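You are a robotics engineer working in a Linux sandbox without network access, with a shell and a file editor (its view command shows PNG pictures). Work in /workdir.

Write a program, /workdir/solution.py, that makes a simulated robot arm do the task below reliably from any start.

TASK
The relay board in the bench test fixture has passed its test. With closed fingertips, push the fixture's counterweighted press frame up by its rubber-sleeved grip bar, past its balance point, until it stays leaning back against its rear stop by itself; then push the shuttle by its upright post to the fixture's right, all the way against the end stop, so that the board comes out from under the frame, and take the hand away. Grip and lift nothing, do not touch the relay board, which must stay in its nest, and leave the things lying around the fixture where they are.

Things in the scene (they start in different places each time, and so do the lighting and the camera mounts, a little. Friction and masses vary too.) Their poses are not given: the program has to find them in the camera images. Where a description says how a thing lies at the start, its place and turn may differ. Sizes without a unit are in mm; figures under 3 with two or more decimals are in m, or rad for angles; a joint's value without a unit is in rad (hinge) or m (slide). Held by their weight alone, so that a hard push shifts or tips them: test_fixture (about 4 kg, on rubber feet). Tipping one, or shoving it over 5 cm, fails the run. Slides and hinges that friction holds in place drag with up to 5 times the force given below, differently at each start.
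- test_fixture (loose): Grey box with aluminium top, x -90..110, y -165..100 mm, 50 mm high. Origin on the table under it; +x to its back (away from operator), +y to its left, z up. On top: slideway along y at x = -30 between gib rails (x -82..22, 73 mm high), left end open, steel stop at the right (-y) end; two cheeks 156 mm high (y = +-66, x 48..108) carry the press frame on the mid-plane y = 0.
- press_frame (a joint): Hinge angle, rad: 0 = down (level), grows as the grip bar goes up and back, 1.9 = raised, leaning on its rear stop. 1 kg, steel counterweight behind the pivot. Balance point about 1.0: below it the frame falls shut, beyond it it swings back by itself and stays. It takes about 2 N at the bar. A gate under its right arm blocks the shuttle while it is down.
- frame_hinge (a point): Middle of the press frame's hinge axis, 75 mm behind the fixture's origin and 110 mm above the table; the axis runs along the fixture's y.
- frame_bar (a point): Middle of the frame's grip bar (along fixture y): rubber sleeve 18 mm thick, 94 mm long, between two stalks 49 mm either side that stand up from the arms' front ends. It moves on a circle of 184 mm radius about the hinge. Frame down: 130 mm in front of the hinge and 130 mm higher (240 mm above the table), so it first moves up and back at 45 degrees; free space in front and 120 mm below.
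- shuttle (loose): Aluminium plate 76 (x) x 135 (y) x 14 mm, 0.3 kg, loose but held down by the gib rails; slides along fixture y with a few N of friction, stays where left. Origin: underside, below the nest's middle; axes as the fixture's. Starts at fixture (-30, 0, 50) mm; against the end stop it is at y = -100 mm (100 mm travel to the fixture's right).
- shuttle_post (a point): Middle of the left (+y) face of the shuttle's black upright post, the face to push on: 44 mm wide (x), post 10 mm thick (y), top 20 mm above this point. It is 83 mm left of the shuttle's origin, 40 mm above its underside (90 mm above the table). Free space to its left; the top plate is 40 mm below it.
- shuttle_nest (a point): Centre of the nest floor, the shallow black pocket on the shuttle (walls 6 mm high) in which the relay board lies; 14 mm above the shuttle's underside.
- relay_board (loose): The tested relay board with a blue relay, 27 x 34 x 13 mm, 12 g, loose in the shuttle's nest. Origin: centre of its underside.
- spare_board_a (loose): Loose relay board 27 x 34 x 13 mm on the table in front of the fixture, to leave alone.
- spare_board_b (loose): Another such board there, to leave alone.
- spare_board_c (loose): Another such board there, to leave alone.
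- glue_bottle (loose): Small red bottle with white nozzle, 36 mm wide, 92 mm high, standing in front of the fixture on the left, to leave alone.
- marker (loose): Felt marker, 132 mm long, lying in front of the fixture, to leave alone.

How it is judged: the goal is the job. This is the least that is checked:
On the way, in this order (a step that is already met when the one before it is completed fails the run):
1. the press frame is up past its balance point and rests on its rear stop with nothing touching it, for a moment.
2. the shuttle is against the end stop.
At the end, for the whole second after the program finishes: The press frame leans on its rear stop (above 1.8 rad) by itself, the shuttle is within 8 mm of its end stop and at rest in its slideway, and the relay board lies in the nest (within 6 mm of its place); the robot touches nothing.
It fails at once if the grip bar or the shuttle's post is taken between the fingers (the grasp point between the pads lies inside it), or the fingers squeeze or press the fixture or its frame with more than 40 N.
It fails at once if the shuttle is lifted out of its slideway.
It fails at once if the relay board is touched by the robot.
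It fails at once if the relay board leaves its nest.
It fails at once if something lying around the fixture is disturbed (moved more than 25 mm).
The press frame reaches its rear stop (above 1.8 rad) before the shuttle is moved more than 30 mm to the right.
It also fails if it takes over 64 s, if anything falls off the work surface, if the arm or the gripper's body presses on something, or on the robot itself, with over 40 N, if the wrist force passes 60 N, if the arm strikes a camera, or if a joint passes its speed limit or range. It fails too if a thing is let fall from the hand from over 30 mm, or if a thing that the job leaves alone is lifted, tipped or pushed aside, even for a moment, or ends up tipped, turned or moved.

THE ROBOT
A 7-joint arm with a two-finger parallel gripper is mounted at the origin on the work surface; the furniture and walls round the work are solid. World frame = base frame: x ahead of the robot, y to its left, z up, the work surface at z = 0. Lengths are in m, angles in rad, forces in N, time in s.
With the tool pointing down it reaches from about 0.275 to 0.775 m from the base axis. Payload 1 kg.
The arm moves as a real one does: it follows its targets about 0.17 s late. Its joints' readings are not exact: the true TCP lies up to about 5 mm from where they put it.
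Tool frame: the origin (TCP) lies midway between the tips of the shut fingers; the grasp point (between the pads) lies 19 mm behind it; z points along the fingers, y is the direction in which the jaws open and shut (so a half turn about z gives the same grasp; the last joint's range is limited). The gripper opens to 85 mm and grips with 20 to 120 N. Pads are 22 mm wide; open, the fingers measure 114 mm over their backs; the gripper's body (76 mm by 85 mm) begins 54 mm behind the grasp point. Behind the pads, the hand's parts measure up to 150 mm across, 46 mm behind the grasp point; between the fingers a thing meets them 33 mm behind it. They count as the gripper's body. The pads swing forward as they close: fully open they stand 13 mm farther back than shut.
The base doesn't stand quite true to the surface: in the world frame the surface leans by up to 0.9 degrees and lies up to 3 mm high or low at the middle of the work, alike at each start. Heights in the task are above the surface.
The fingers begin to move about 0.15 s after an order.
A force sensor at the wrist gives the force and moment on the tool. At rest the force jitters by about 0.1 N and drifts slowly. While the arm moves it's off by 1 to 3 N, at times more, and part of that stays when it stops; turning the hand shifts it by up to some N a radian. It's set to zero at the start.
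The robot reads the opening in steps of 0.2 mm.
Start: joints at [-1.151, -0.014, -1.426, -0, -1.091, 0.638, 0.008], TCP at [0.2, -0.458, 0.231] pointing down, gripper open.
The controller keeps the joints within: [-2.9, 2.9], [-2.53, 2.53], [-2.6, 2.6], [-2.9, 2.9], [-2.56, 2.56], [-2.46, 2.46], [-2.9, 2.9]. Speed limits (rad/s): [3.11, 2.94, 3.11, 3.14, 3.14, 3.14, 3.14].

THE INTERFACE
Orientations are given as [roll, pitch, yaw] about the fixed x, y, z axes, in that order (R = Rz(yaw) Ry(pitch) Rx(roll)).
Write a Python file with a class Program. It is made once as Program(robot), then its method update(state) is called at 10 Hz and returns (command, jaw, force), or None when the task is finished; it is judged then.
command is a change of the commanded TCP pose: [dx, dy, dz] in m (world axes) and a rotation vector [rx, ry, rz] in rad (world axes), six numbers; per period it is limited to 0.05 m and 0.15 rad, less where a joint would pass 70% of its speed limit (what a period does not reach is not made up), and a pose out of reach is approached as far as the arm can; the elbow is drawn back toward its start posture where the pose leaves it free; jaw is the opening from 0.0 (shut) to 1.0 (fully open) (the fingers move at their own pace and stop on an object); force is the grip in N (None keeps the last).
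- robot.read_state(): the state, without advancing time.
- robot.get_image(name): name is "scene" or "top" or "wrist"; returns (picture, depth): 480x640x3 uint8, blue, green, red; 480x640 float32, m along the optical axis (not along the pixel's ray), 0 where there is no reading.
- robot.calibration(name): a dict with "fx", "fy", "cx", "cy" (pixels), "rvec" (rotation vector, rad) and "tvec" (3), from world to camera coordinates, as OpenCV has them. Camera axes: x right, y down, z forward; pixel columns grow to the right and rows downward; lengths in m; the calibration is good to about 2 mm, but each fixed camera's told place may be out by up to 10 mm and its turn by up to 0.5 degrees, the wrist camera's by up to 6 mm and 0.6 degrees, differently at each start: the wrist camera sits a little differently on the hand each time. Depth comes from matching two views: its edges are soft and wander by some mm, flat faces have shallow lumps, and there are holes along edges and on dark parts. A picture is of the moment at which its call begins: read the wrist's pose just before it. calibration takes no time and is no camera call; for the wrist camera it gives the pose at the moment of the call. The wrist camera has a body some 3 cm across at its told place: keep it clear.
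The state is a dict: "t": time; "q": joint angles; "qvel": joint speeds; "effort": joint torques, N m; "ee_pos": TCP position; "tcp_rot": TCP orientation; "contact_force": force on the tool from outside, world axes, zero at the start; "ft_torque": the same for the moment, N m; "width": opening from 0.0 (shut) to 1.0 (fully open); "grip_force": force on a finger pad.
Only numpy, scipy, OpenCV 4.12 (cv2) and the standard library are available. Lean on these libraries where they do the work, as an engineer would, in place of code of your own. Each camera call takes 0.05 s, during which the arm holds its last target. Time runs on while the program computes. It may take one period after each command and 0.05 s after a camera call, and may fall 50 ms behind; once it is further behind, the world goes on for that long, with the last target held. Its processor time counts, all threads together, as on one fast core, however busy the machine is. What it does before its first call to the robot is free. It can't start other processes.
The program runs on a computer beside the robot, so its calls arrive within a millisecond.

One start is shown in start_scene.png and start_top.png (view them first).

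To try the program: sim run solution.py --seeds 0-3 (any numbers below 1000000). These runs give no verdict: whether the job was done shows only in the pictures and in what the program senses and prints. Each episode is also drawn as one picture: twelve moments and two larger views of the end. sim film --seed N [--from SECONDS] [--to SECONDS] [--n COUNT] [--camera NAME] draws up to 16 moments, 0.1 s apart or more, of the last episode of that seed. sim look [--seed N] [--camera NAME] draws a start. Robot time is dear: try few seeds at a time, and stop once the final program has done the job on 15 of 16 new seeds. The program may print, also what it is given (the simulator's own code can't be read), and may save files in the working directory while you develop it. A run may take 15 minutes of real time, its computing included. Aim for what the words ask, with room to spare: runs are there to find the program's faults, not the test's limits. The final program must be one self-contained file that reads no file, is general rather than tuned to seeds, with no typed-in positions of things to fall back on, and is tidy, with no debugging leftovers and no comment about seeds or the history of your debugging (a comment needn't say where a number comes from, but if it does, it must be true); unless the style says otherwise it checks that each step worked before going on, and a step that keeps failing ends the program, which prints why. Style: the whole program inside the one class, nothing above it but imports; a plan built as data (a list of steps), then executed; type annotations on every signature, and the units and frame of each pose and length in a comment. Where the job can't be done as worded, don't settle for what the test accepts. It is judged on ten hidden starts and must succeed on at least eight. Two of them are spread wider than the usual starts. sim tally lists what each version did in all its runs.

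View /workdir/start_scene.png

View /workdir/start_top.png

```bash
cd /workdir; ls -la; sim --help; sim run --help; sim look --help; sim film --help; python3 -c "import matplotlib" 
```

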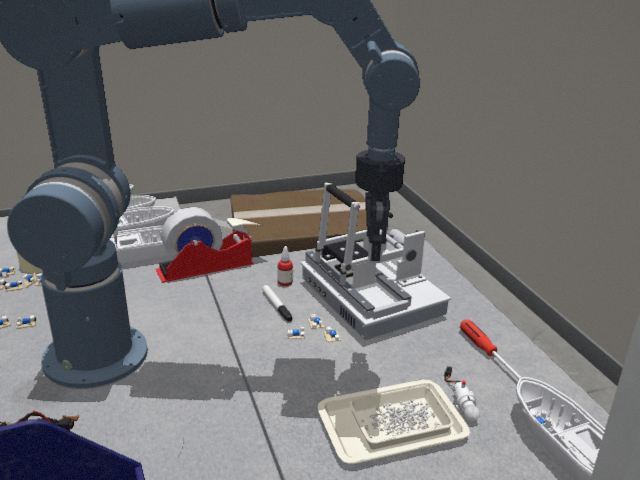

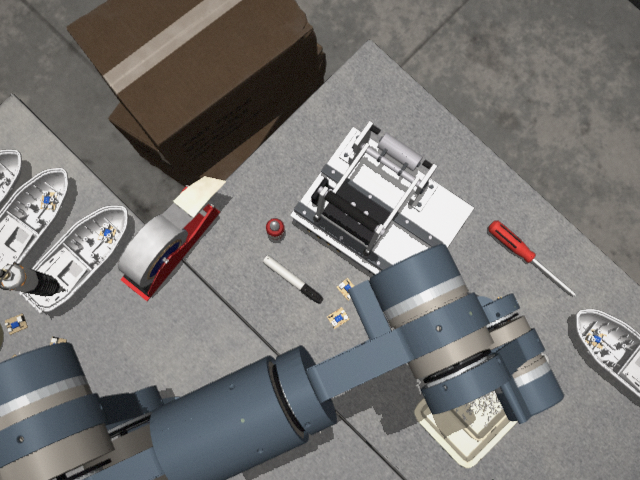

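```text
total 1004
drwxr-xr-x  3 agent agent   4096 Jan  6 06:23 .
drwxr-xr-x 23 root  root    4096 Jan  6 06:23 ..
drwxr-xr-x  2 agent agent   4096 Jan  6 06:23 pics
-rw-r--r--  1 agent agent 483779 Jan  1  1970 start_scene.png
-rw-r--r--  1 agent agent 525557 Jan  1  1970 start_top.png
usage: sim [-h] {run,look,film,tally} ...

positional arguments:
  {run,look,film,tally}

options:
  -h, --help            show this help message and exit
usage: sim run [-h] [--seeds SEEDS] [--film] program

positional arguments:
  program

options:
  -h, --help     show this help message and exit
  --seeds SEEDS
  --film
usage: sim look [-h] [--seed SEED] [--camera CAMERA]

options:
  -h, --help       show this help message and exit
  --seed SEED
  --camera CAMERA
usage: sim film [-h] [--seed SEED] [--from START] [--to STOP] [--n N]
                [--camera CAMERA]

options:
  -h, --help       show this help message and exit
  --seed SEED
  --from START
  --to STOP
  --n N
  --camera CAMERA
Traceback (most recent call last):
  File "<string>", line 1, in <module>
    import matplotlib
ModuleNotFoundError: No module named 'matplotlib'
```

```bash
cd /workdir; mkdir -p dev; cat > dev/cap.py <<'E'
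import numpy as np, cv2, pickle, time, os, glob
class Program:
    def __init__(s, robot):
        s.r=robot
        d={'state':robot.read_state()}
        for n in ('scene','top','wrist'):
            d[n]=(robot.calibration(n),)+tuple(robot.get_image(n))
        k=len(glob.glob('/workdir/dev/cap_*.pkl'))
        pickle.dump(d,open(f'/workdir/dev/cap_{k}.pkl','wb'))
        print(k,d['state']); 
        for n in ('scene','top','wrist'): print(n,d[n][0])
    def update(s,st): return None
E
sim run dev/cap.py --seeds 0-5; ls dev pics; nproc
```

```text
seed 0: ran (1.45 s)
  peaks (forces smoothed over 0.04 s; joint_speed as a share of its limit): {'wrist_N': 0.02, 'joint_speed': 0.0}
  printed:
    3 {'t': 0.0, 'q': array([-1.15140908e+00, -1.37412522e-02, -1.42677150e+00,  5.30685971e-05,
           -1.09149123e+00,  6.38390096e-01,  7.60366923e-03]), 'qvel': array([-3.56952994e-03, -1.40404479e-03, -3.04711814e-03, -8.09293866e-05,
            2.08005151e-03,  5.50895992e-03,  5.66076319e-04]), 'effort': array([ 4.04197612e-01, -2.88034806e+01,  2.89488650e+01, -1.00432900e+00,
            1.87597802e+00,  3.69443078e-02,  2.17658647e-02]), 'ee_pos': array([ 0.20000627, -0.45788429,  0.23067835]), 'tcp_rot': array([-3.14155027e+00,  1.31927672e-03, -1.15900434e+00]), 'contact_force': array([0., 0., 0.]), 'ft_torque': array([-0.00425998, -0.00275551, -0.00640769]), 'grip_force': 0.0, 'width': 0.9993559718969554}
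    scene {'fx': 649.005821150821, 'fy': 649.005821150821, 'cx': 322.74515830155286, 'cy': 244.76606809255807, 'rvec': array([ 1.79952471, -1.14119118,  0.65086263]), 'tvec': array([-0.40761391,  0.23277514,  1.2121821 ])}
    top {'fx': 784.0994506980304, 'fy': 784.0994506980304, 'cx': 325.33444799912235, 'cy': 235.78864589210525, 'rvec': array([ 2.15367567, -2.15178477,  0.17135903]), 'tvec': array([-0.26003352,  0.38603368,  1.41719175])}
    wrist {'fx': 399.62392627693663, 'fy': 399.62392627693663, 'cx': 322.95682093762315, 'cy': 241.5012010658482, 'rvec': array([-0.62463923,  2.98205308,  0.45840697]), 'tvec': array([-0.01976938,  0.43673385,  0.52996059])}
seed 1: ran (1.45 s)
  peaks (forces smoothed over 0.04 s; joint_speed as a share of its limit): {'wrist_N': 0.02, 'joint_speed': 0.0}
  printed:
    1 {'t': 0.0, 'q': array([-1.15140659e+00, -1.37389788e-02, -1.42677496e+00,  5.05994226e-05,
           -1.09149053e+00,  6.38396657e-01,  7.59876612e-03]), 'qvel': array([-0.00305959, -0.00010898,  0.00360604,  0.00293585,  0.00251779,
            0.00286197,  0.00156514]), 'effort': array([ 4.07364721e-01, -2.87799143e+01,  2.89601942e+01, -9.76275960e-01,
            1.89697058e+00,  4.59954179e-02,  2.13968798e-02]), 'ee_pos': array([ 0.20000518, -0.45788139,  0.23067555]), 'tcp_rot': array([-3.14155279e+00,  1.33085105e-03, -1.15899735e+00]), 'contact_force': array([0., 0., 0.]), 'ft_torque': array([ 0.00632317, -0.01446712,  0.00428024]), 'grip_force': 0.0, 'width': 0.9993559718969554}
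    scene {'fx': 649.005821150821, 'fy': 649.005821150821, 'cx': 322.74515830155286, 'cy': 244.76606809255807, 'rvec': array([ 1.81601916, -1.11122007,  0.66983762]), 'tvec': array([-0.4033232 ,  0.23693064,  1.18899799])}
    top {'fx': 784.0994506980304, 'fy': 784.0994506980304, 'cx': 325.33444799912235, 'cy': 235.78864589210525, 'rvec': array([ 2.14648442, -2.18567925,  0.14734152]), 'tvec': array([-0.26575331,  0.35049516,  1.41860388])}
    wrist {'fx': 399.62392627693663, 'fy': 399.62392627693663, 'cx': 322.95682093762315, 'cy': 241.5012010658482, 'rvec': array([-0.62463923,  2.98205308,  0.45840697]), 'tvec': array([-0.01977712,  0.43673436,  0.52995536])}
seed 2: ran (1.45 s)
  peaks (forces smoothed over 0.04 s; joint_speed as a share of its limit): {'wrist_N': 0.02, 'joint_speed': 0.0}
  printed:
    0 {'t': 0.0, 'q': array([-1.15140326e+00, -1.37388939e-02, -1.42677336e+00,  5.28372736e-05,
           -1.09149323e+00,  6.38398648e-01,  7.60041930e-03]), 'qvel': array([ 0.00209151,  0.00128238,  0.00193075, -0.00262321,  0.0020873 ,
            0.00108264,  0.00048719]), 'effort': array([ 4.03772467e-01, -2.88015455e+01,  2.89249725e+01, -1.00458606e+00,
            1.88243426e+00,  3.85437190e-02, -3.72481420e-03]), 'ee_pos': array([ 0.20000709, -0.45787924,  0.23067608]), 'tcp_rot': array([-3.14155061e+00,  1.33404624e-03, -1.15899531e+00]), 'contact_force': array([0., 0., 0.]), 'ft_torque': array([ 0.00159247,  0.00830801, -0.00452485]), 'grip_force': 0.0, 'width': 0.9993559718969554}
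    scene {'fx': 649.005821150821, 'fy': 649.005821150821, 'cx': 322.74515830155286, 'cy': 244.76606809255807, 'rvec': array([ 1.82441376, -1.11302025,  0.67136168]), 'tvec': array([-0.41103808,  0.21862914,  1.21791061])}
    top {'fx': 784.0994506980304, 'fy': 784.0994506980304, 'cx': 325.33444799912235, 'cy': 235.78864589210525, 'rvec': array([ 2.11835825, -2.18176318,  0.16064085]), 'tvec': array([-0.25913531,  0.37981006,  1.4472216 ])}
    wrist {'fx': 399.62392627693663, 'fy': 399.62392627693663, 'cx': 322.95682093762315, 'cy': 241.5012010658482, 'rvec': array([-0.62463923,  2.98205308,  0.45840697]), 'tvec': array([-0.01979086,  0.43674445,  0.52995414])}
seed 3: ran (1.45 s)
  peaks (forces smoothed over 0.04 s; joint_speed as a share of its limit): {'wrist_N': 0.02, 'joint_speed': 0.0}
  printed:
    2 {'t': 0.0, 'q': array([-1.15140566e+00, -1.37393402e-02, -1.42677584e+00,  5.25553699e-05,
           -1.09148719e+00,  6.38395350e-01,  7.60120151e-03]), 'qvel': array([ 2.71230854e-04,  1.97061749e-03, -8.47250749e-04, -1.81128223e-03,
            3.97819279e-04, -1.90682356e-03,  3.24322872e-05]), 'effort': array([ 4.27698404e-01, -2.87914819e+01,  2.89372762e+01, -1.02610804e+00,
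            1.88182158e+00,  5.22221906e-02,  2.63152673e-02]), 'ee_pos': array([ 0.20000698, -0.45788225,  0.23067553]), 'tcp_rot': array([-3.14155083e+00,  1.32674100e-03, -1.15899854e+00]), 'contact_force': array([0., 0., 0.]), 'ft_torque': array([-0.00420834, -0.00585036, -0.00894621]), 'grip_force': 0.0, 'width': 0.9993559718969554}
    scene {'fx': 649.005821150821, 'fy': 649.005821150821, 'cx': 322.74515830155286, 'cy': 244.76606809255807, 'rvec': array([ 1.84629677, -1.07136349,  0.68189597]), 'tvec': array([-0.39738608,  0.22095562,  1.21046523])}
    top {'fx': 784.0994506980304, 'fy': 784.0994506980304, 'cx': 325.33444799912235, 'cy': 235.78864589210525, 'rvec': array([ 2.14792716, -2.17288192,  0.15022003]), 'tvec': array([-0.27097315,  0.36736849,  1.44381018])}
    wrist {'fx': 399.62392627693663, 'fy': 399.62392627693663, 'cx': 322.95682093762315, 'cy': 241.5012010658482, 'rvec': array([-0.62463923,  2.98205308,  0.45840697]), 'tvec': array([-0.01977587,  0.43673566,  0.52995746])}
seed 4: ran (1.45 s)
  peaks (forces smoothed over 0.04 s; joint_speed as a share of its limit): {'wrist_N': 0.02, 'joint_speed': 0.0}
  printed:
    4 {'t': 0.0, 'q': array([-1.15140601e+00, -1.37388744e-02, -1.42677406e+00,  5.45444135e-05,
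           -1.09149001e+00,  6.38395181e-01,  7.59581845e-03]), 'qvel': array([-1.09057019e-03, -1.50838118e-03, -1.76001652e-03,  7.41504421e-04,
            1.73527017e-03, -4.83563647e-04,  2.33907029e-05]), 'effort': array([ 4.12229643e-01, -2.88206178e+01,  2.89286643e+01, -1.00026427e+00,
            1.87110098e+00,  6.95682727e-02, -9.43374729e-03]), 'ee_pos': array([ 0.20000738, -0.45788149,  0.23067595]), 'tcp_rot': array([-3.14154887e+00,  1.32809646e-03, -1.15899319e+00]), 'contact_force': array([0., 0., 0.]), 'ft_torque': array([ 0.01661685, -0.01193491,  0.0178446 ]), 'grip_force': 0.0, 'width': 0.9993559718969554}
    scene {'fx': 649.005821150821, 'fy': 649.005821150821, 'cx': 322.74515830155286, 'cy': 244.76606809255807, 'rvec': array([ 1.84213345, -1.12666685,  0.66958051]), 'tvec': array([-0.4073061 ,  0.22177549,  1.20681475])}
    top {'fx': 784.0994506980304, 'fy': 784.0994506980304, 'cx': 325.33444799912235, 'cy': 235.78864589210525, 'rvec': array([ 2.11660767, -2.18983158,  0.17863402]), 'tvec': array([-0.26795395,  0.39404227,  1.40219033])}
    wrist {'fx': 399.62392627693663, 'fy': 399.62392627693663, 'cx': 322.95682093762315, 'cy': 241.5012010658482, 'rvec': array([-0.62463923,  2.98205308,  0.45840697]), 'tvec': array([-0.01977576,  0.43673193,  0.52995417])}
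seed 5: ran (1.45 s)
  peaks (forces smoothed over 0.04 s; joint_speed as a share of its limit): {'wrist_N': 0.02, 'joint_speed': 0.0}
  printed:
    5 {'t': 0.0, 'q': array([-1.15140547e+00, -1.37415047e-02, -1.42677471e+00,  4.87724861e-05,
           -1.09148954e+00,  6.38392064e-01,  7.59506713e-03]), 'qvel': array([-0.00179275, -0.00305098,  0.00090136, -0.00013529,  0.00193494,
           -0.0041832 , -0.00199845]), 'effort': array([  0.42205909, -28.82634164,  28.95026319,  -1.03695547,
             1.86684839,   0.03269107,   0.03138292]), 'ee_pos': array([ 0.20000583, -0.45788338,  0.23067704]), 'tcp_rot': array([-3.14155453e+00,  1.32247990e-03, -1.15899282e+00]), 'contact_force': array([0., 0., 0.]), 'ft_torque': array([-0.00140431,  0.00375891,  0.00602557]), 'grip_force': 0.0, 'width': 0.9993559718969554}
    scene {'fx': 649.005821150821, 'fy': 649.005821150821, 'cx': 322.74515830155286, 'cy': 244.76606809255807, 'rvec': array([ 1.79544827, -1.1174681 ,  0.67828091]), 'tvec': array([-0.39685334,  0.25763074,  1.18537456])}
    top {'fx': 784.0994506980304, 'fy': 784.0994506980304, 'cx': 325.33444799912235, 'cy': 235.78864589210525, 'rvec': array([ 2.12558924, -2.17131265,  0.18147209]), 'tvec': array([-0.26785388,  0.38075137,  1.4355363 ])}
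    wrist {'fx': 399.62392627693663, 'fy': 399.62392627693663, 'cx': 322.95682093762315, 'cy': 241.5012010658482, 'rvec': array([-0.62463923,  2.98205308,  0.45840697]), 'tvec': array([-0.01978608,  0.43674404,  0.52995736])}
6 run
dev:
cap.py
cap_0.pkl
cap_1.pkl
cap_2.pkl
cap_3.pkl
cap_4.pkl
cap_5.pkl

pics:
4
```

```bash
cd /workdir; cat > dev/v.py <<'E'
import numpy as np, cv2, pickle
def cloud(c,dep):
    R=cv2.Rodrigues(np.array(c['rvec']))[0]; v,u=np.mgrid[:480,:640]
    P=np.stack([(u-c['cx'])/c['fx']*dep,(v-c['cy'])/c['fy']*dep,dep],-1)
    return (P-c['tvec'])@R
if __name__=='__main__':
  rows=[];r2=[]
  for k in range(6):
    d=pickle.load(open(f'dev/cap_{k}.pkl','rb'))
    c,im,dep=d['top'];P=cloud(c,dep)
    h=cv2.applyColorMap(np.clip(P[...,2]/0.26*255,0,255).astype(np.uint8),cv2.COLORMAP_JET);h[dep==0]=0
    rows.append(np.vstack([im[60:340,230:550],h[60:340,230:550],d['scene'][1][130:410,220:540]]))
    for n in ('scene','top','wrist'):
        c=d[n][0];R=cv2.Rodrigues(np.array(c['rvec']))[0]
        if k==0: print(n,-R.T@c['tvec'],R)
  cv2.imwrite('dev/a.png',np.hstack(rows))
  cv2.imwrite('dev/b.png',d['wrist'][1])
  from scipy.spatial.transform import Rotation as Ro
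  Rt=Ro.from_euler('xyz',d['state']['tcp_rot']).as_matrix()
  print(Rt.T@(-R.T@c['tvec']-d['state']['ee_pos']),Rt.T@R.T)
E
python3 dev/v.py
```

View /workdir/dev/a.png

View /workdir/dev/b.png

```text
scene [-0.67754704 -0.80198702  0.77317791] [[ 0.45440844 -0.89077417  0.00586133]
 [-0.42068696 -0.22039462 -0.88002767]
 [ 0.78519772  0.39742621 -0.47488625]]
top [ 0.16231848 -0.25772219  1.4876455 ] [[-0.02978912 -0.99954705  0.00427869]
 [-0.98939463  0.02887719 -0.14235296]
 [ 0.14216492 -0.00847389 -0.98980671]]
wrist [ 0.2121481  -0.53548418  0.37448452] [[-0.91604102 -0.4010809  -0.00172304]
 [-0.38308056  0.87364069  0.30000206]
 [-0.11881978  0.27547425 -0.953937  ]]
[ 0.07578382  0.01992326 -0.1439118 ] [[ 8.95931238e-04 -9.54333484e-01 -2.98742028e-01]
 [ 9.99998181e-01  1.35801754e-03 -1.33918888e-03]
 [ 1.68372971e-03 -2.98740285e-01  9.54332964e-01]]
```

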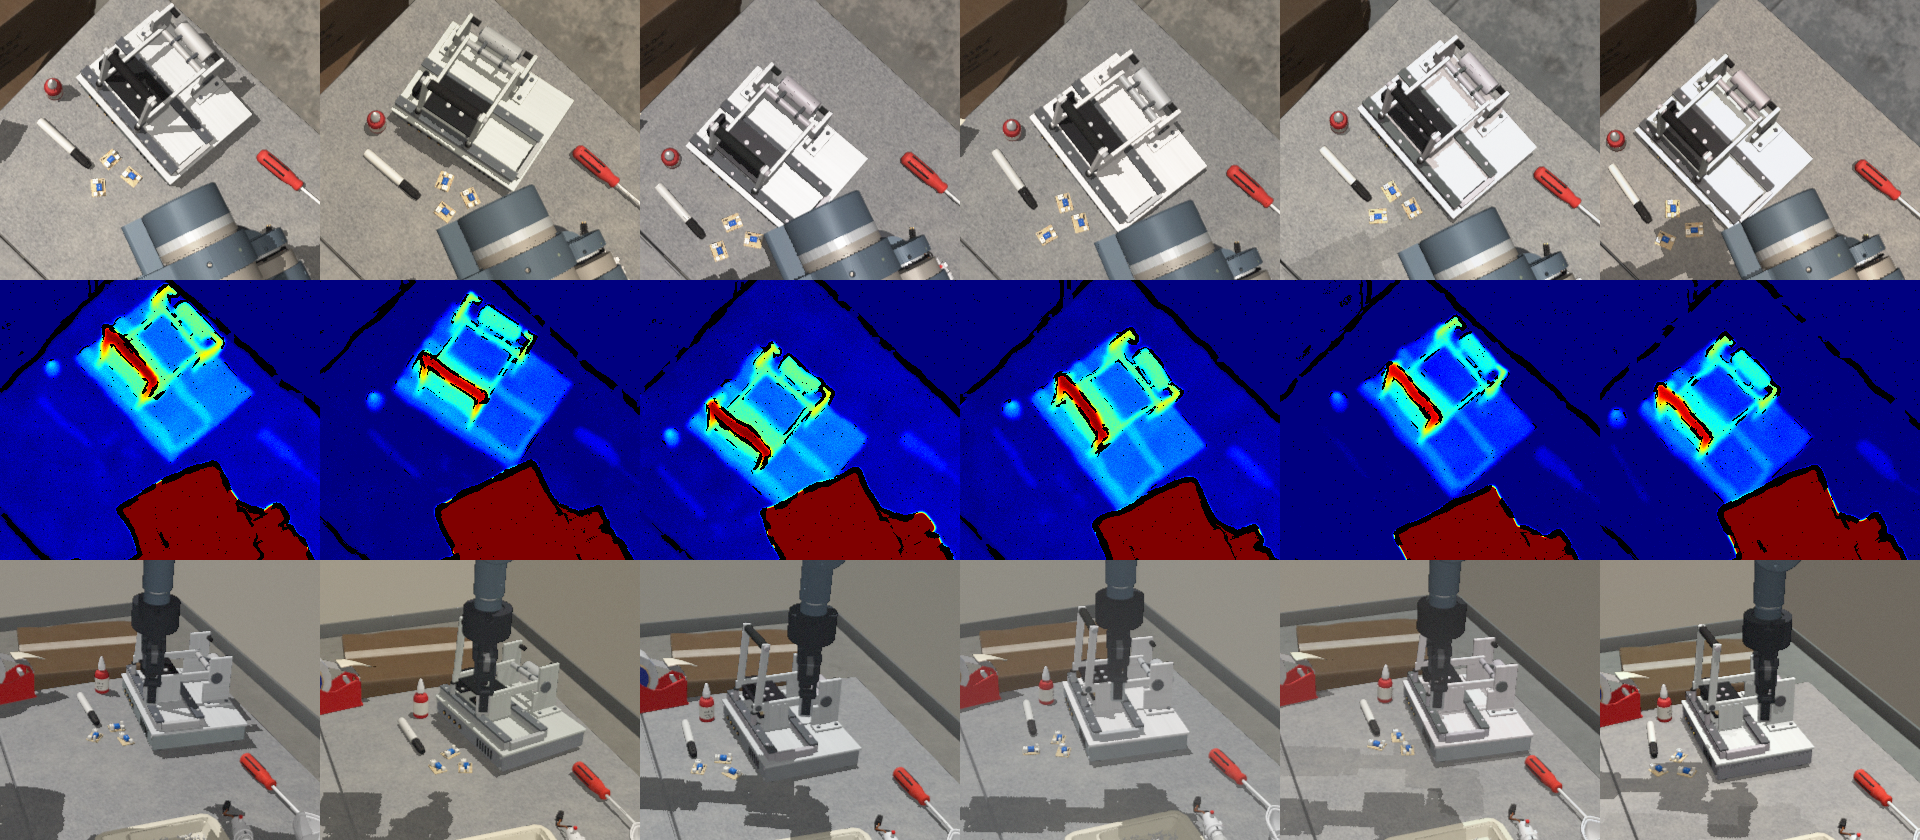

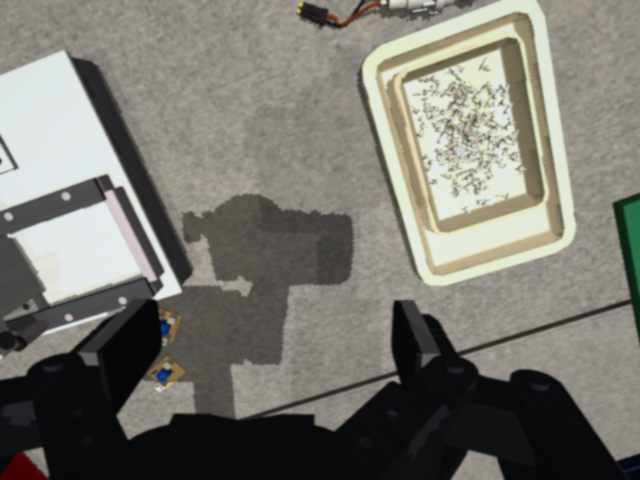

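```bash
cd /workdir; cat > dev/co.py <<'E'
import numpy as np, cv2, pickle, time, sys
from scipy.optimize import least_squares
sys.path.insert(0,'/workdir/dev')
from v import cloud
def table(P):
    Q=P[(abs(P[:,2])<0.03)&(np.hypot(P[:,0],P[:,1])<0.8)][::20]
    A=np.c_[Q[:,:2],np.ones(len(Q))]
    return least_squares(lambda p:A@p-Q[:,2],[0,0,np.median(Q[:,2])],jac=lambda p:A,loss='cauchy',f_scale=0.002).x
def locate(P):
    pl=table(P); h=P[:,2]-P[:,:2]@pl[:2]-pl[2]
    C=0.005;N=400
    ij=np.floor(P[:,:2]/C+N/2).astype(int); ok=(h<0.28)&(ij>=0).all(1)&(ij<N).all(1)
    H=np.full((N,N),-9,np.float32); np.maximum.at(H,(ij[ok,1],ij[ok,0]),h[ok].astype(np.float32))
    bands=[(-1,0.025),(0.03,0.085),(0.085,0.18),(0.21,0.27)];W=[1,1,1,4]
    boxes=[(-.115,.135,-.19,.125,0),(-.09,.11,-.165,.1,.05),(-.06,0,-.05,.05,.11),(.048,.108,.06,.072,.156),(.048,.108,-.072,-.06,.156),(-.064,-.046,-.05,.05,.245)]
    g=(np.arange(101)-50)*C;X,Y=np.meshgrid(g,g);best=[]
    L=[((H>a)&(H<b)).astype(np.float32) for a,b in bands]
    for yaw in np.radians(np.arange(-180,180,4)):
        x=np.cos(yaw)*X+np.sin(yaw)*Y;y=-np.sin(yaw)*X+np.cos(yaw)*Y;T=np.full(X.shape,-9.)
        for a,b,c,d,z in boxes:T[(x>a)&(x<b)&(y>c)&(y<d)]=z
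        S=sum(w*cv2.matchTemplate(l,((T>a)&(T<b)).astype(np.float32),cv2.TM_CCORR) for l,(a,b),w in zip(L,bands,W))
        _,m,_,p=cv2.minMaxLoc(S);best.append((m,(p[0]+50.5-N/2)*C,(p[1]+50.5-N/2)*C,yaw))
    b=max(best);return b,max(x[0] for x in best if abs(x[3]-b[3])>0.5),pl
if __name__=='__main__':
  for k in range(6):
    d=pickle.load(open(f'dev/cap_{k}.pkl','rb'))
    c,im,dep=d['top'];t=time.time();print(locate(cloud(c,dep)[dep>0]),time.time()-t)
E
python3 dev/co.py
cat > dev/cap2.py <<'E'
import numpy as np, cv2, pickle, sys
from scipy.spatial.transform import Rotation as Ro
E
sed -n 2,5p dev/v.py >> dev/cap2.py; sed -n 5,23p dev/co.py | grep -v __main__ >> dev/cap2.py; sed -i '2a from scipy.optimize import least_squares' dev/cap2.py; tail -3 dev/cap2.py
```

```text
((2325.0, 0.5375, -0.3725, np.float64(-0.9075712110370514)), 1863.0, array([-0.00725169, -0.00928302,  0.01225743])) 1.452101230621338
((2355.0, 0.4875, -0.3625, np.float64(-0.6283185307179586)), 1858.9998779296875, array([-0.01060233, -0.00551947,  0.00231038])) 1.3089592456817627
((2187.0, 0.4225, -0.3125, np.float64(-0.767944870877505)), 1817.0, array([-0.01097567, -0.01807218,  0.00837022])) 1.2089288234710693
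((2359.0, 0.47250000000000003, -0.3425, np.float64(-0.9075712110370514)), 1805.0, array([-0.01222571, -0.0114431 ,  0.01009815])) 1.2885618209838867
((2401.0, 0.4925, -0.3825, np.float64(-0.9075712110370514)), 1883.999755859375, array([-0.01291569, -0.01138676, -0.00595092])) 1.510833978652954
((2284.0, 0.4525, -0.2975, np.float64(-0.8377580409572782)), 1788.0, array([-0.01117617, -0.01099798, -0.00468721])) 1.2652487754821777
        S=sum(w*cv2.matchTemplate(l,((T>a)&(T<b)).astype(np.float32),cv2.TM_CCORR) for l,(a,b),w in zip(L,bands,W))
        _,m,_,p=cv2.minMaxLoc(S);best.append((m,(p[0]+50.5-N/2)*C,(p[1]+50.5-N/2)*C,yaw))
    b=max(best);return b,max(x[0] for x in best if abs(x[3]-b[3])>0.5),pl
```

```bash
cd /workdir; cat >> dev/cap2.py <<'E'
class Program:
    def __init__(s,robot):
        s.r=robot; c=robot.calibration('top'); im,dep=robot.get_image('top')
        (m,x,y,yaw),_,pl=locate(cloud(c,dep)[dep>0]); s.o=np.array([x,y,0]); s.F=Ro.from_euler('z',yaw)
        s.d={'pose':(x,y,yaw),'views':[],'log':[]}; s.g=s.run()
    def go(s,p,tilt,yaw=0):
        P=s.o+s.F.apply(p); R=s.F*Ro.from_euler('z',yaw)*Ro.from_euler('y',-np.radians(tilt))*Ro.from_euler('x',np.pi)
        dp=P-s.p; dr=(R*s.R.inv()).as_rotvec(); n=int(max(np.linalg.norm(dp)/0.015,np.linalg.norm(dr)/0.06,5))
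        w=np.diff((1-np.cos(np.linspace(0,np.pi,n+1)))/2)
        for k in w: yield np.r_[dp*k,dr*k]
        for k in range(6): yield np.zeros(6)
        s.p,s.R=P,R
        print(s.st['t'],s.st['ee_pos']-P,(Ro.from_euler('xyz',s.st['tcp_rot'])*R.inv()).as_rotvec(),s.st['q'].round(2),s.st['contact_force'].round(1))
    def snap(s):
        s.d['views'].append({'state':s.st,**{n:(s.r.calibration(n),)+tuple(s.r.get_image(n)) for n in('wrist','scene','top')}})
    def run(s):
        s.p=s.st['ee_pos'];s.R=Ro.from_euler('xyz',s.st['tcp_rot'])
        p=s.F.inv().apply(s.p-s.o);p[2]=0.34
        yield from s.go(p,0,-0.2)
        yield from s.go([-.08,0,.36],25); s.snap()
        yield from s.go([-.14,0,.28],45); s.snap()
        yield from s.go([-.14,0,.20],50); s.snap()
        yield from s.go([-.14,0,.34],25)
        yield from s.go([-.03,0.03,.34],0,-np.pi/2); s.snap()
        yield from s.go([.15,0,.33],20); s.snap()
        pickle.dump(s.d,open('/workdir/dev/w_%d_%d.pkl'%(s.o[0]*1000,-s.o[1]*1000),'wb'))
    def update(s,st):
        s.st=st; s.d['log'].append(st); c=next(s.g,None)
        return None if c is None else (c,0.0,20)
E
sim run dev/cap2.py --seeds 1-2; ls dev pics
```

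```text
seed 1: ran (16.26 s, 0.36 s of it while the program computed)
  peaks (forces smoothed over 0.04 s; joint_speed as a share of its limit): {'wrist_N': 1.39, 'joint_speed': 0.51}
  printed:
    1.7083 [ 6.17017378e-05 -1.43027827e-04  3.26369178e-04] [-7.49286142e-04 -3.86615274e-04  5.93080921e-05] [-1.15  0.01 -1.18  0.   -1.12  0.83 -0.32] [ 0.3  0.2 -0.1]
    4.0083 [-3.19632423e-05 -4.26777204e-04  5.72476981e-04] [-0.00044559 -0.00094679 -0.00045973] [-0.64 -0.36 -1.54  0.   -1.09  0.44 -0.01] [-0.1  1.1 -0. ]
    5.3583 [ 0.0004517  -0.00073501  0.00117721] [-0.00149048 -0.00095438 -0.0001366 ] [-0.65 -0.99 -2.2   0.01 -1.2  -0.06 -0.02] [-0.3  0.7  0.5]
    6.6083 [ 0.00026186 -0.0004195   0.00187574] [-2.74642128e-03 -3.53395741e-03 -1.33198760e-05] [-0.66 -1.13 -2.47  0.03 -1.22 -0.29 -0.03] [-0.4  1.1  0.2]
    8.2583 [-6.44942028e-05  2.81898427e-05  2.85328582e-04] [-0.00030055 -0.00126876  0.00024   ] [-0.64 -0.54 -1.69  0.01 -1.21  0.35 -0.01] [-0.   0.7  0.4]
    11.4583 [ 0.0002589  -0.00043978  0.00102552] [-1.69753760e-03  2.91768829e-04  2.96553274e-05] [-0.58  0.24 -0.95 -0.   -1.    0.95  1.62] [-0.8 -0.  -0.1]
    14.8083 [ 0.00013547 -0.00030645  0.00068552] [-9.94101854e-04 -9.91854398e-04  1.37114171e-05] [-0.63  0.42 -0.86  0.   -0.73  0.78 -0.  ] [0.1 0.7 0.1]
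seed 2: ran (16.55 s, 0.25 s of it while the program computed)
  peaks (forces smoothed over 0.04 s; joint_speed as a share of its limit): {'wrist_N': 1.32, 'joint_speed': 0.51}
  printed:
    1.6 [ 3.59691529e-05 -7.65068739e-05  3.55694314e-04] [-6.44756029e-04 -3.42914487e-04 -3.30705987e-05] [-1.15  0.01 -1.18  0.   -1.12  0.83 -0.04] [ 0.1 -0.  -0. ]
    4.3 [-0.00011074 -0.00041615  0.00054112] [-0.00080111 -0.00063907 -0.00044627] [-0.41 -0.18 -1.41 -0.2  -1.02  0.51  0.47] [ 0.1 -0.1  0.3]
    5.65 [ 0.00045256 -0.0008483   0.00062402] [-0.00077761 -0.00040924 -0.00096968] [-0.06 -0.66 -2.09 -0.6  -1.09  0.1   0.92] [-0.2  0.3 -0. ]
    6.9 [ 0.00045412 -0.0005131   0.00192623] [-0.00090037 -0.00292328 -0.00065094] [ 0.03 -0.7  -2.35 -0.8  -1.04 -0.    1.19] [-0.1  0.1  0.2]
    8.55 [-1.67672553e-04 -4.21330534e-05  3.62531773e-04] [-0.00168542 -0.0007037   0.00048542] [-0.33 -0.34 -1.57 -0.24 -1.12  0.42  0.54] [ 0.3  0.  -0. ]
    11.75 [ 0.00071372 -0.00060745  0.00132734] [-0.00168109 -0.00026772  0.00012789] [-0.54  0.43 -0.76 -0.   -0.88  1.07  1.94] [-0.3 -0.3  0.1]
    15.1 [ 0.00068413 -0.00064868  0.00110062] [-0.00237559 -0.0022403   0.00020492] [-0.61  0.58 -0.68 -0.1  -0.63  0.91  0.29] [-0.5  0.5  0.1]
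seed 1 drawn, picture: /workdir/pics/film_8_1.png
seed 2 drawn, picture: /workdir/pics/film_8_2.png
2 run
dev:
a.png
b.png
cap.py
cap2.py
cap_0.pkl
cap_1.pkl
cap_2.pkl
cap_3.pkl
cap_4.pkl
cap_5.pkl
co.py
v.py
w_487_362.pkl
w_537_372.pkl

pics:
film_8_1.png
film_8_2.png
```

```bash
cd /workdir; cat > dev/v2.py <<'E'
import numpy as np, cv2, pickle,sys
sys.path.insert(0,'dev')
from v import cloud
from scipy.spatial.transform import Rotation as Ro
d=pickle.load(open('dev/w_487_362.pkl','rb'))
ims=[];
for v in d['views']:
    c,im,dep=v['wrist'];P=cloud(c,dep)
    h=cv2.applyColorMap(np.clip(P[...,2]/0.26*255,0,255).astype(np.uint8),cv2.COLORMAP_JET);h[dep==0]=0
    ims.append(np.vstack([im,h]))
cv2.imwrite('dev/a.png',np.hstack(ims[:3]));cv2.imwrite('dev/b.png',np.hstack(ims[3:]))
# kinematics
L=d['log']+pickle.load(open('dev/w_537_372.pkl','rb'))['log']
L=[s for s in L if abs(s['q'][3])<0.01]
q=np.array([s['q'] for s in L]);p=np.array([s['ee_pos'] for s in L])
r=p[:,0]*np.cos(q[:,0])+p[:,1]*np.sin(q[:,0])
a=np.cumsum(np.c_[q[:,1],-q[:,2],-q[:,4],q[:,5]],1)
A=np.vstack([np.c_[np.sin(a),np.cos(a),np.ones(len(a)),0*r],np.c_[np.cos(a),-np.sin(a),0*r,np.ones(len(a))]])
x=np.linalg.lstsq(A,np.r_[r,p[:,2]],rcond=None);print(x[0].round(4),x[1])
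E
python3 dev/v2.py
```

View /workdir/dev/a.png

View /workdir/dev/b.png

View /workdir/pics/film_8_2.png

```text
[ 2.919e-01  4.312e-01  1.316e-01  3.124e-01  0.000e+00 -1.000e-04
 -0.000e+00  1.000e-04  1.000e-04  2.891e-01] [8.71502209e-08]
```

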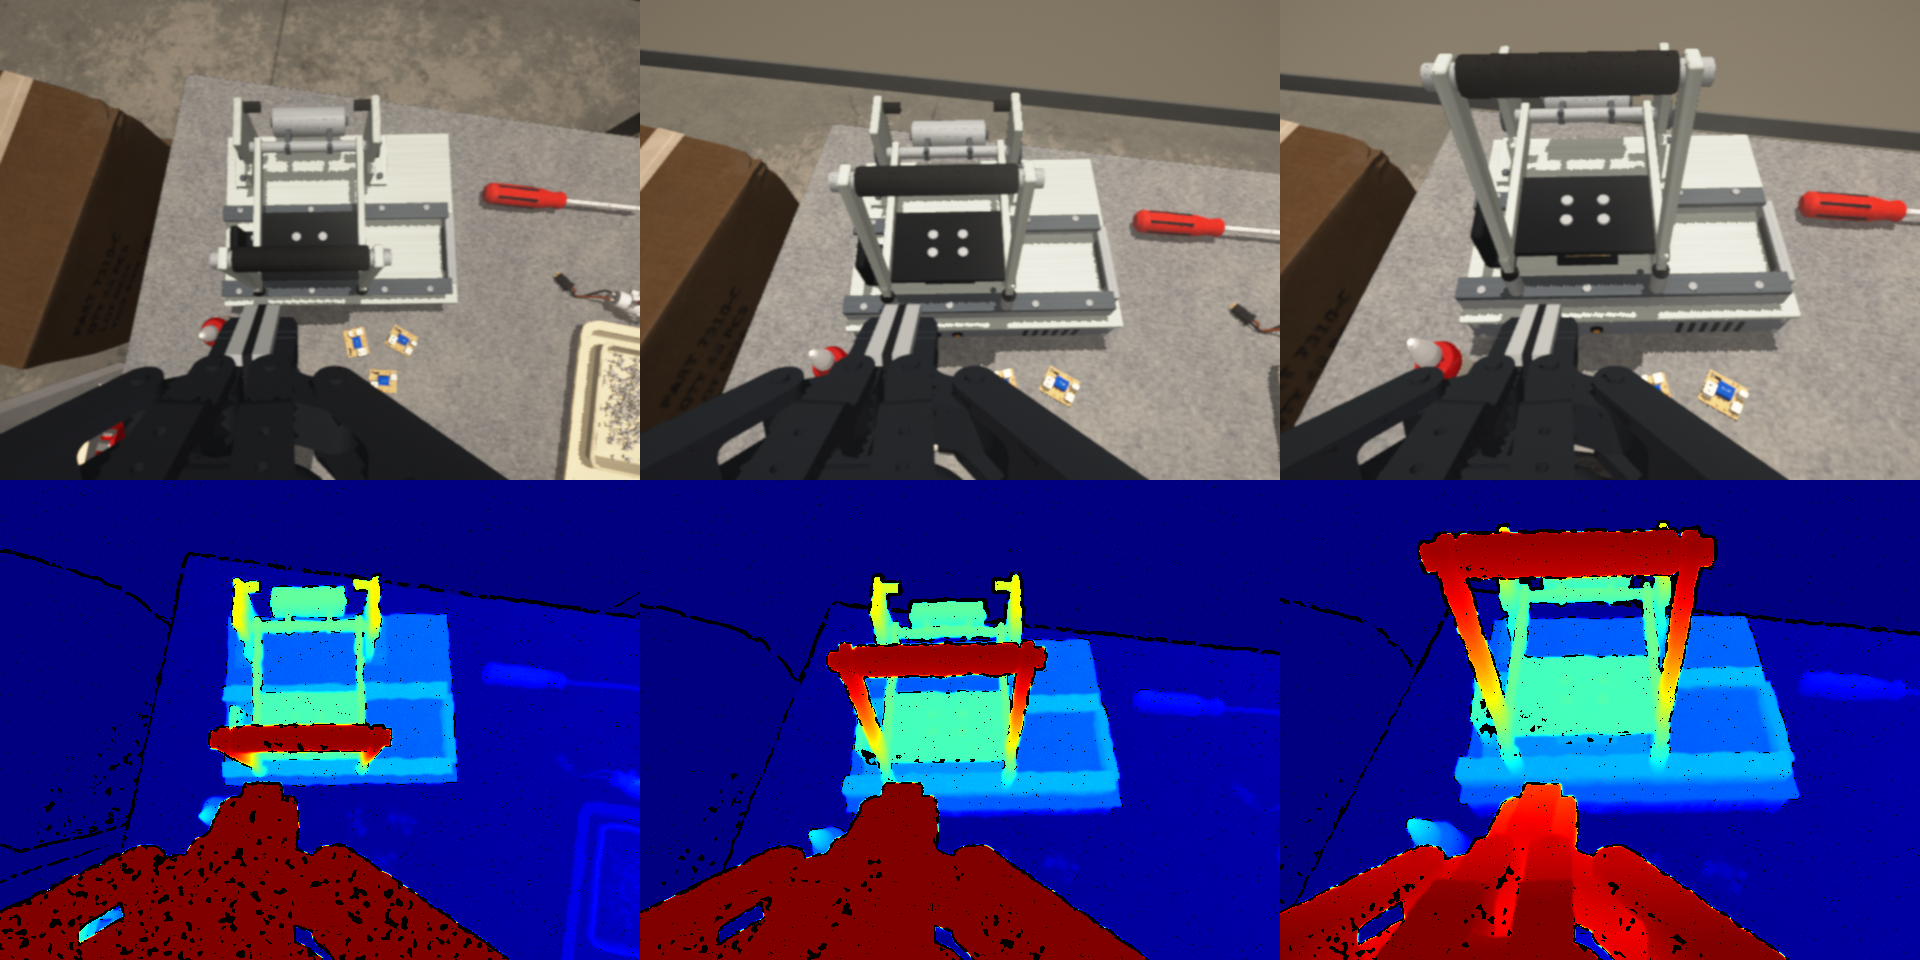

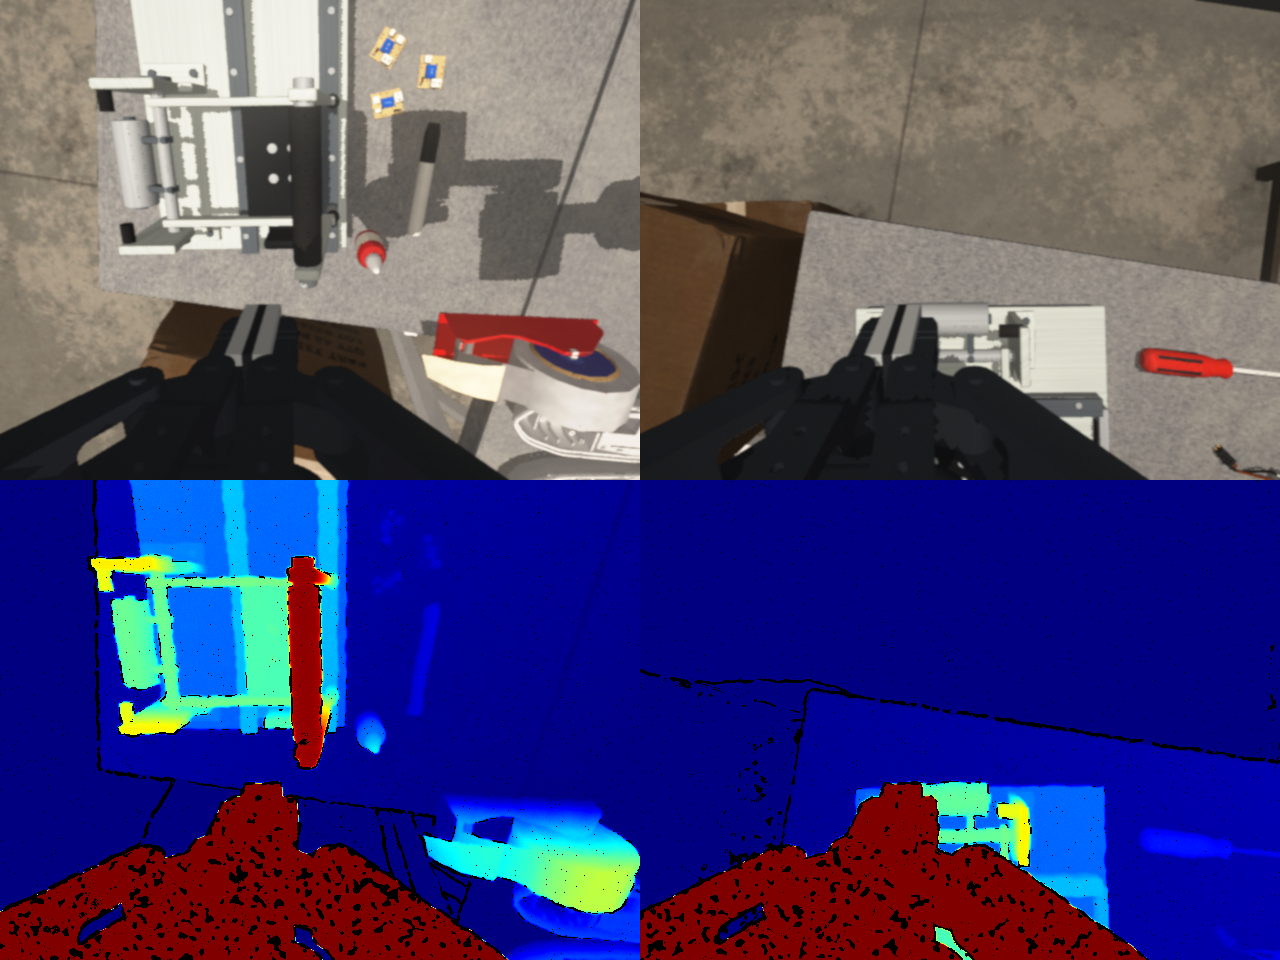

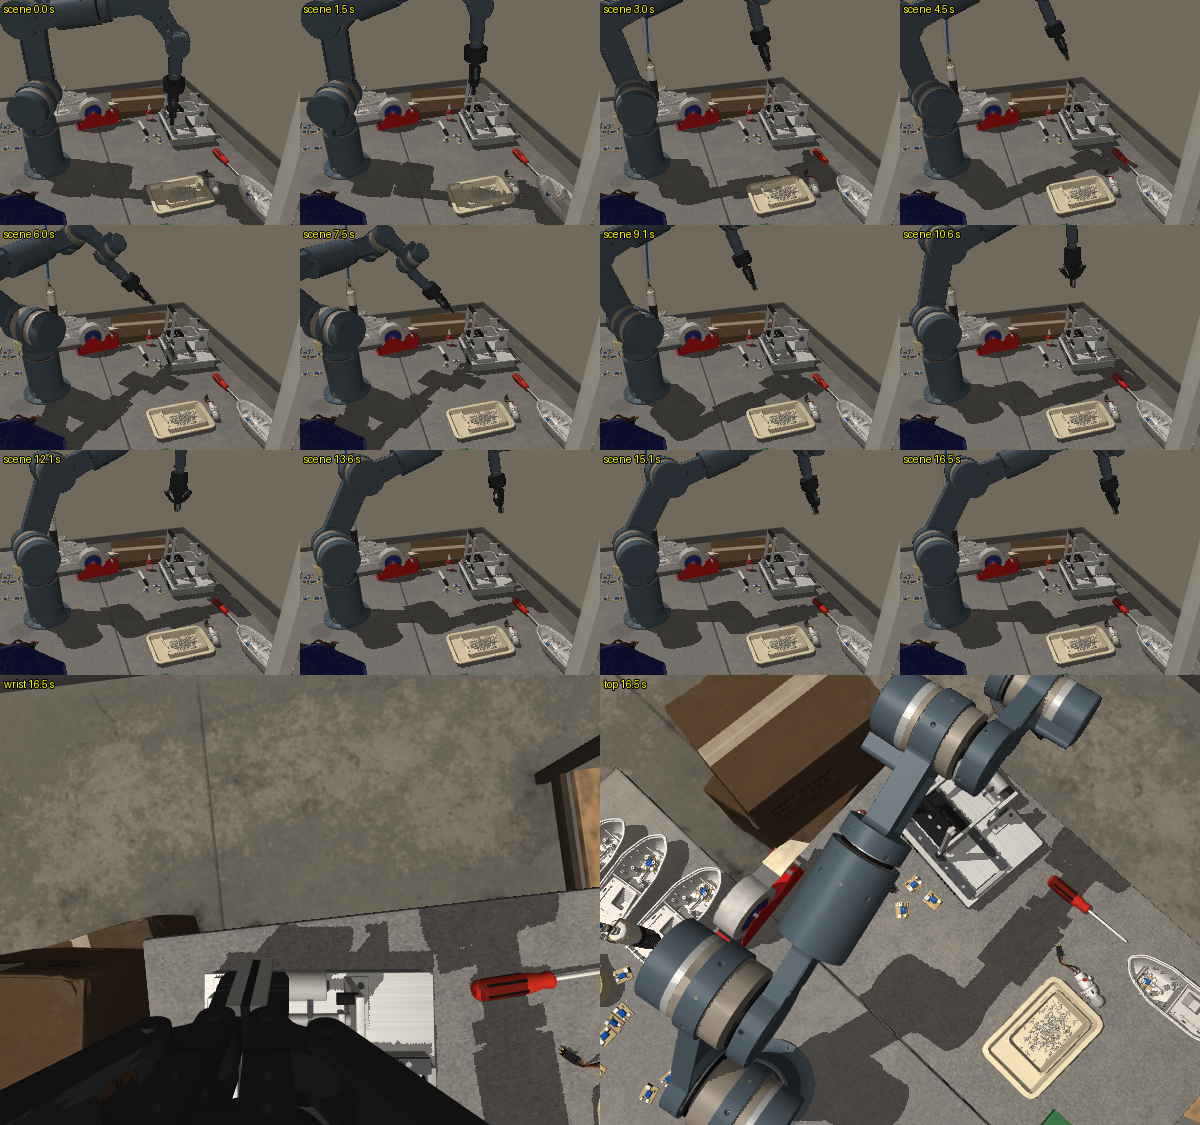

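```bash
cd /workdir; cat > dev/v3.py <<'E'
import numpy as np, cv2, pickle,sys
sys.path.insert(0,'dev')
from v import cloud
from scipy.spatial.transform import Rotation as Ro
def plot(Q,C,a,b,lim,S=3000,step=.02):
    W=int((lim[1]-lim[0])*S);H=int((lim[3]-lim[2])*S);im=np.full((H,W,3),(200,230,255),np.uint8)
    u=((Q[:,a]-lim[0])*S).astype(int);v=((lim[3]-Q[:,b])*S).astype(int);ok=(u>=0)&(u<W-1)&(v>=0)&(v<H-1)
    for i in(0,1):
      for j in (0,1): im[v[ok]+i,u[ok]+j]=C[ok]
    for x in np.arange(-.4,.4,step):
        U=int((x-lim[0])*S);V=int((lim[3]-x)*S)
        cv2.line(im,(U,0),(U,H),(255,120,0));cv2.putText(im,'%d'%round(x*1000),(U,12),0,.4,(0,0,255))
        cv2.line(im,(0,V),(W,V),(255,120,0));cv2.putText(im,'%d'%round(x*1000),(0,V),0,.4,(0,0,255))
    return im
if __name__=='__main__':
  d=pickle.load(open('dev/w_487_362.pkl','rb'));x,y,yaw=d['pose']
  Q=[];C=[]
  for v in d['views'][:4]:
    c,im,dep=v['wrist'];P=cloud(c,dep);m=dep>0;m[300:]=0
    Q.append(Ro.from_euler('z',-yaw).apply(P[m]-[x,y,0]));C.append(im[m])
  Q=np.vstack(Q);C=np.vstack(C);o=np.argsort(Q[:,2]);Q=Q[o];C=C[o]
  A=plot(Q,C,0,1,(-.14,.16,-.19,.13));m=abs(Q[:,1])<.035
  B=plot(Q[m],C[m],0,2,(-.14,.16,-.03,.29))
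  c,im,dep=v['wrist'];P=cloud(c,dep);m=(dep>0)&(dep<.18);st=v['state']
  T=Ro.from_euler('xyz',st['tcp_rot']).inv().apply(P[m]-st['ee_pos'])
  cv2.imwrite('dev/a.png',np.hstack([A,B[:len(A)]]))
  cv2.imwrite('dev/b.png',np.hstack([plot(T,im[m],1,2,(-.08,.08,-.12,.02),4000,.01),plot(T,im[m],0,2,(-.08,.08,-.12,.02),4000,.01)]))
E
python3 dev/v3.py
```

View /workdir/dev/a.png

View /workdir/dev/b.png

```text
Traceback (most recent call last):
  File "/workdir/dev/v3.py", line 26, in <module>
    cv2.imwrite('dev/a.png',np.hstack([A,B[:len(A)]]))
                            ~~~~~~~~~^^^^^^^^^^^^^^^^
ValueError: all the input array dimensions except for the concatenation axis must match exactly, but along dimension 0, the array at index 0 has size 960 and the array at index 1 has size 959
```

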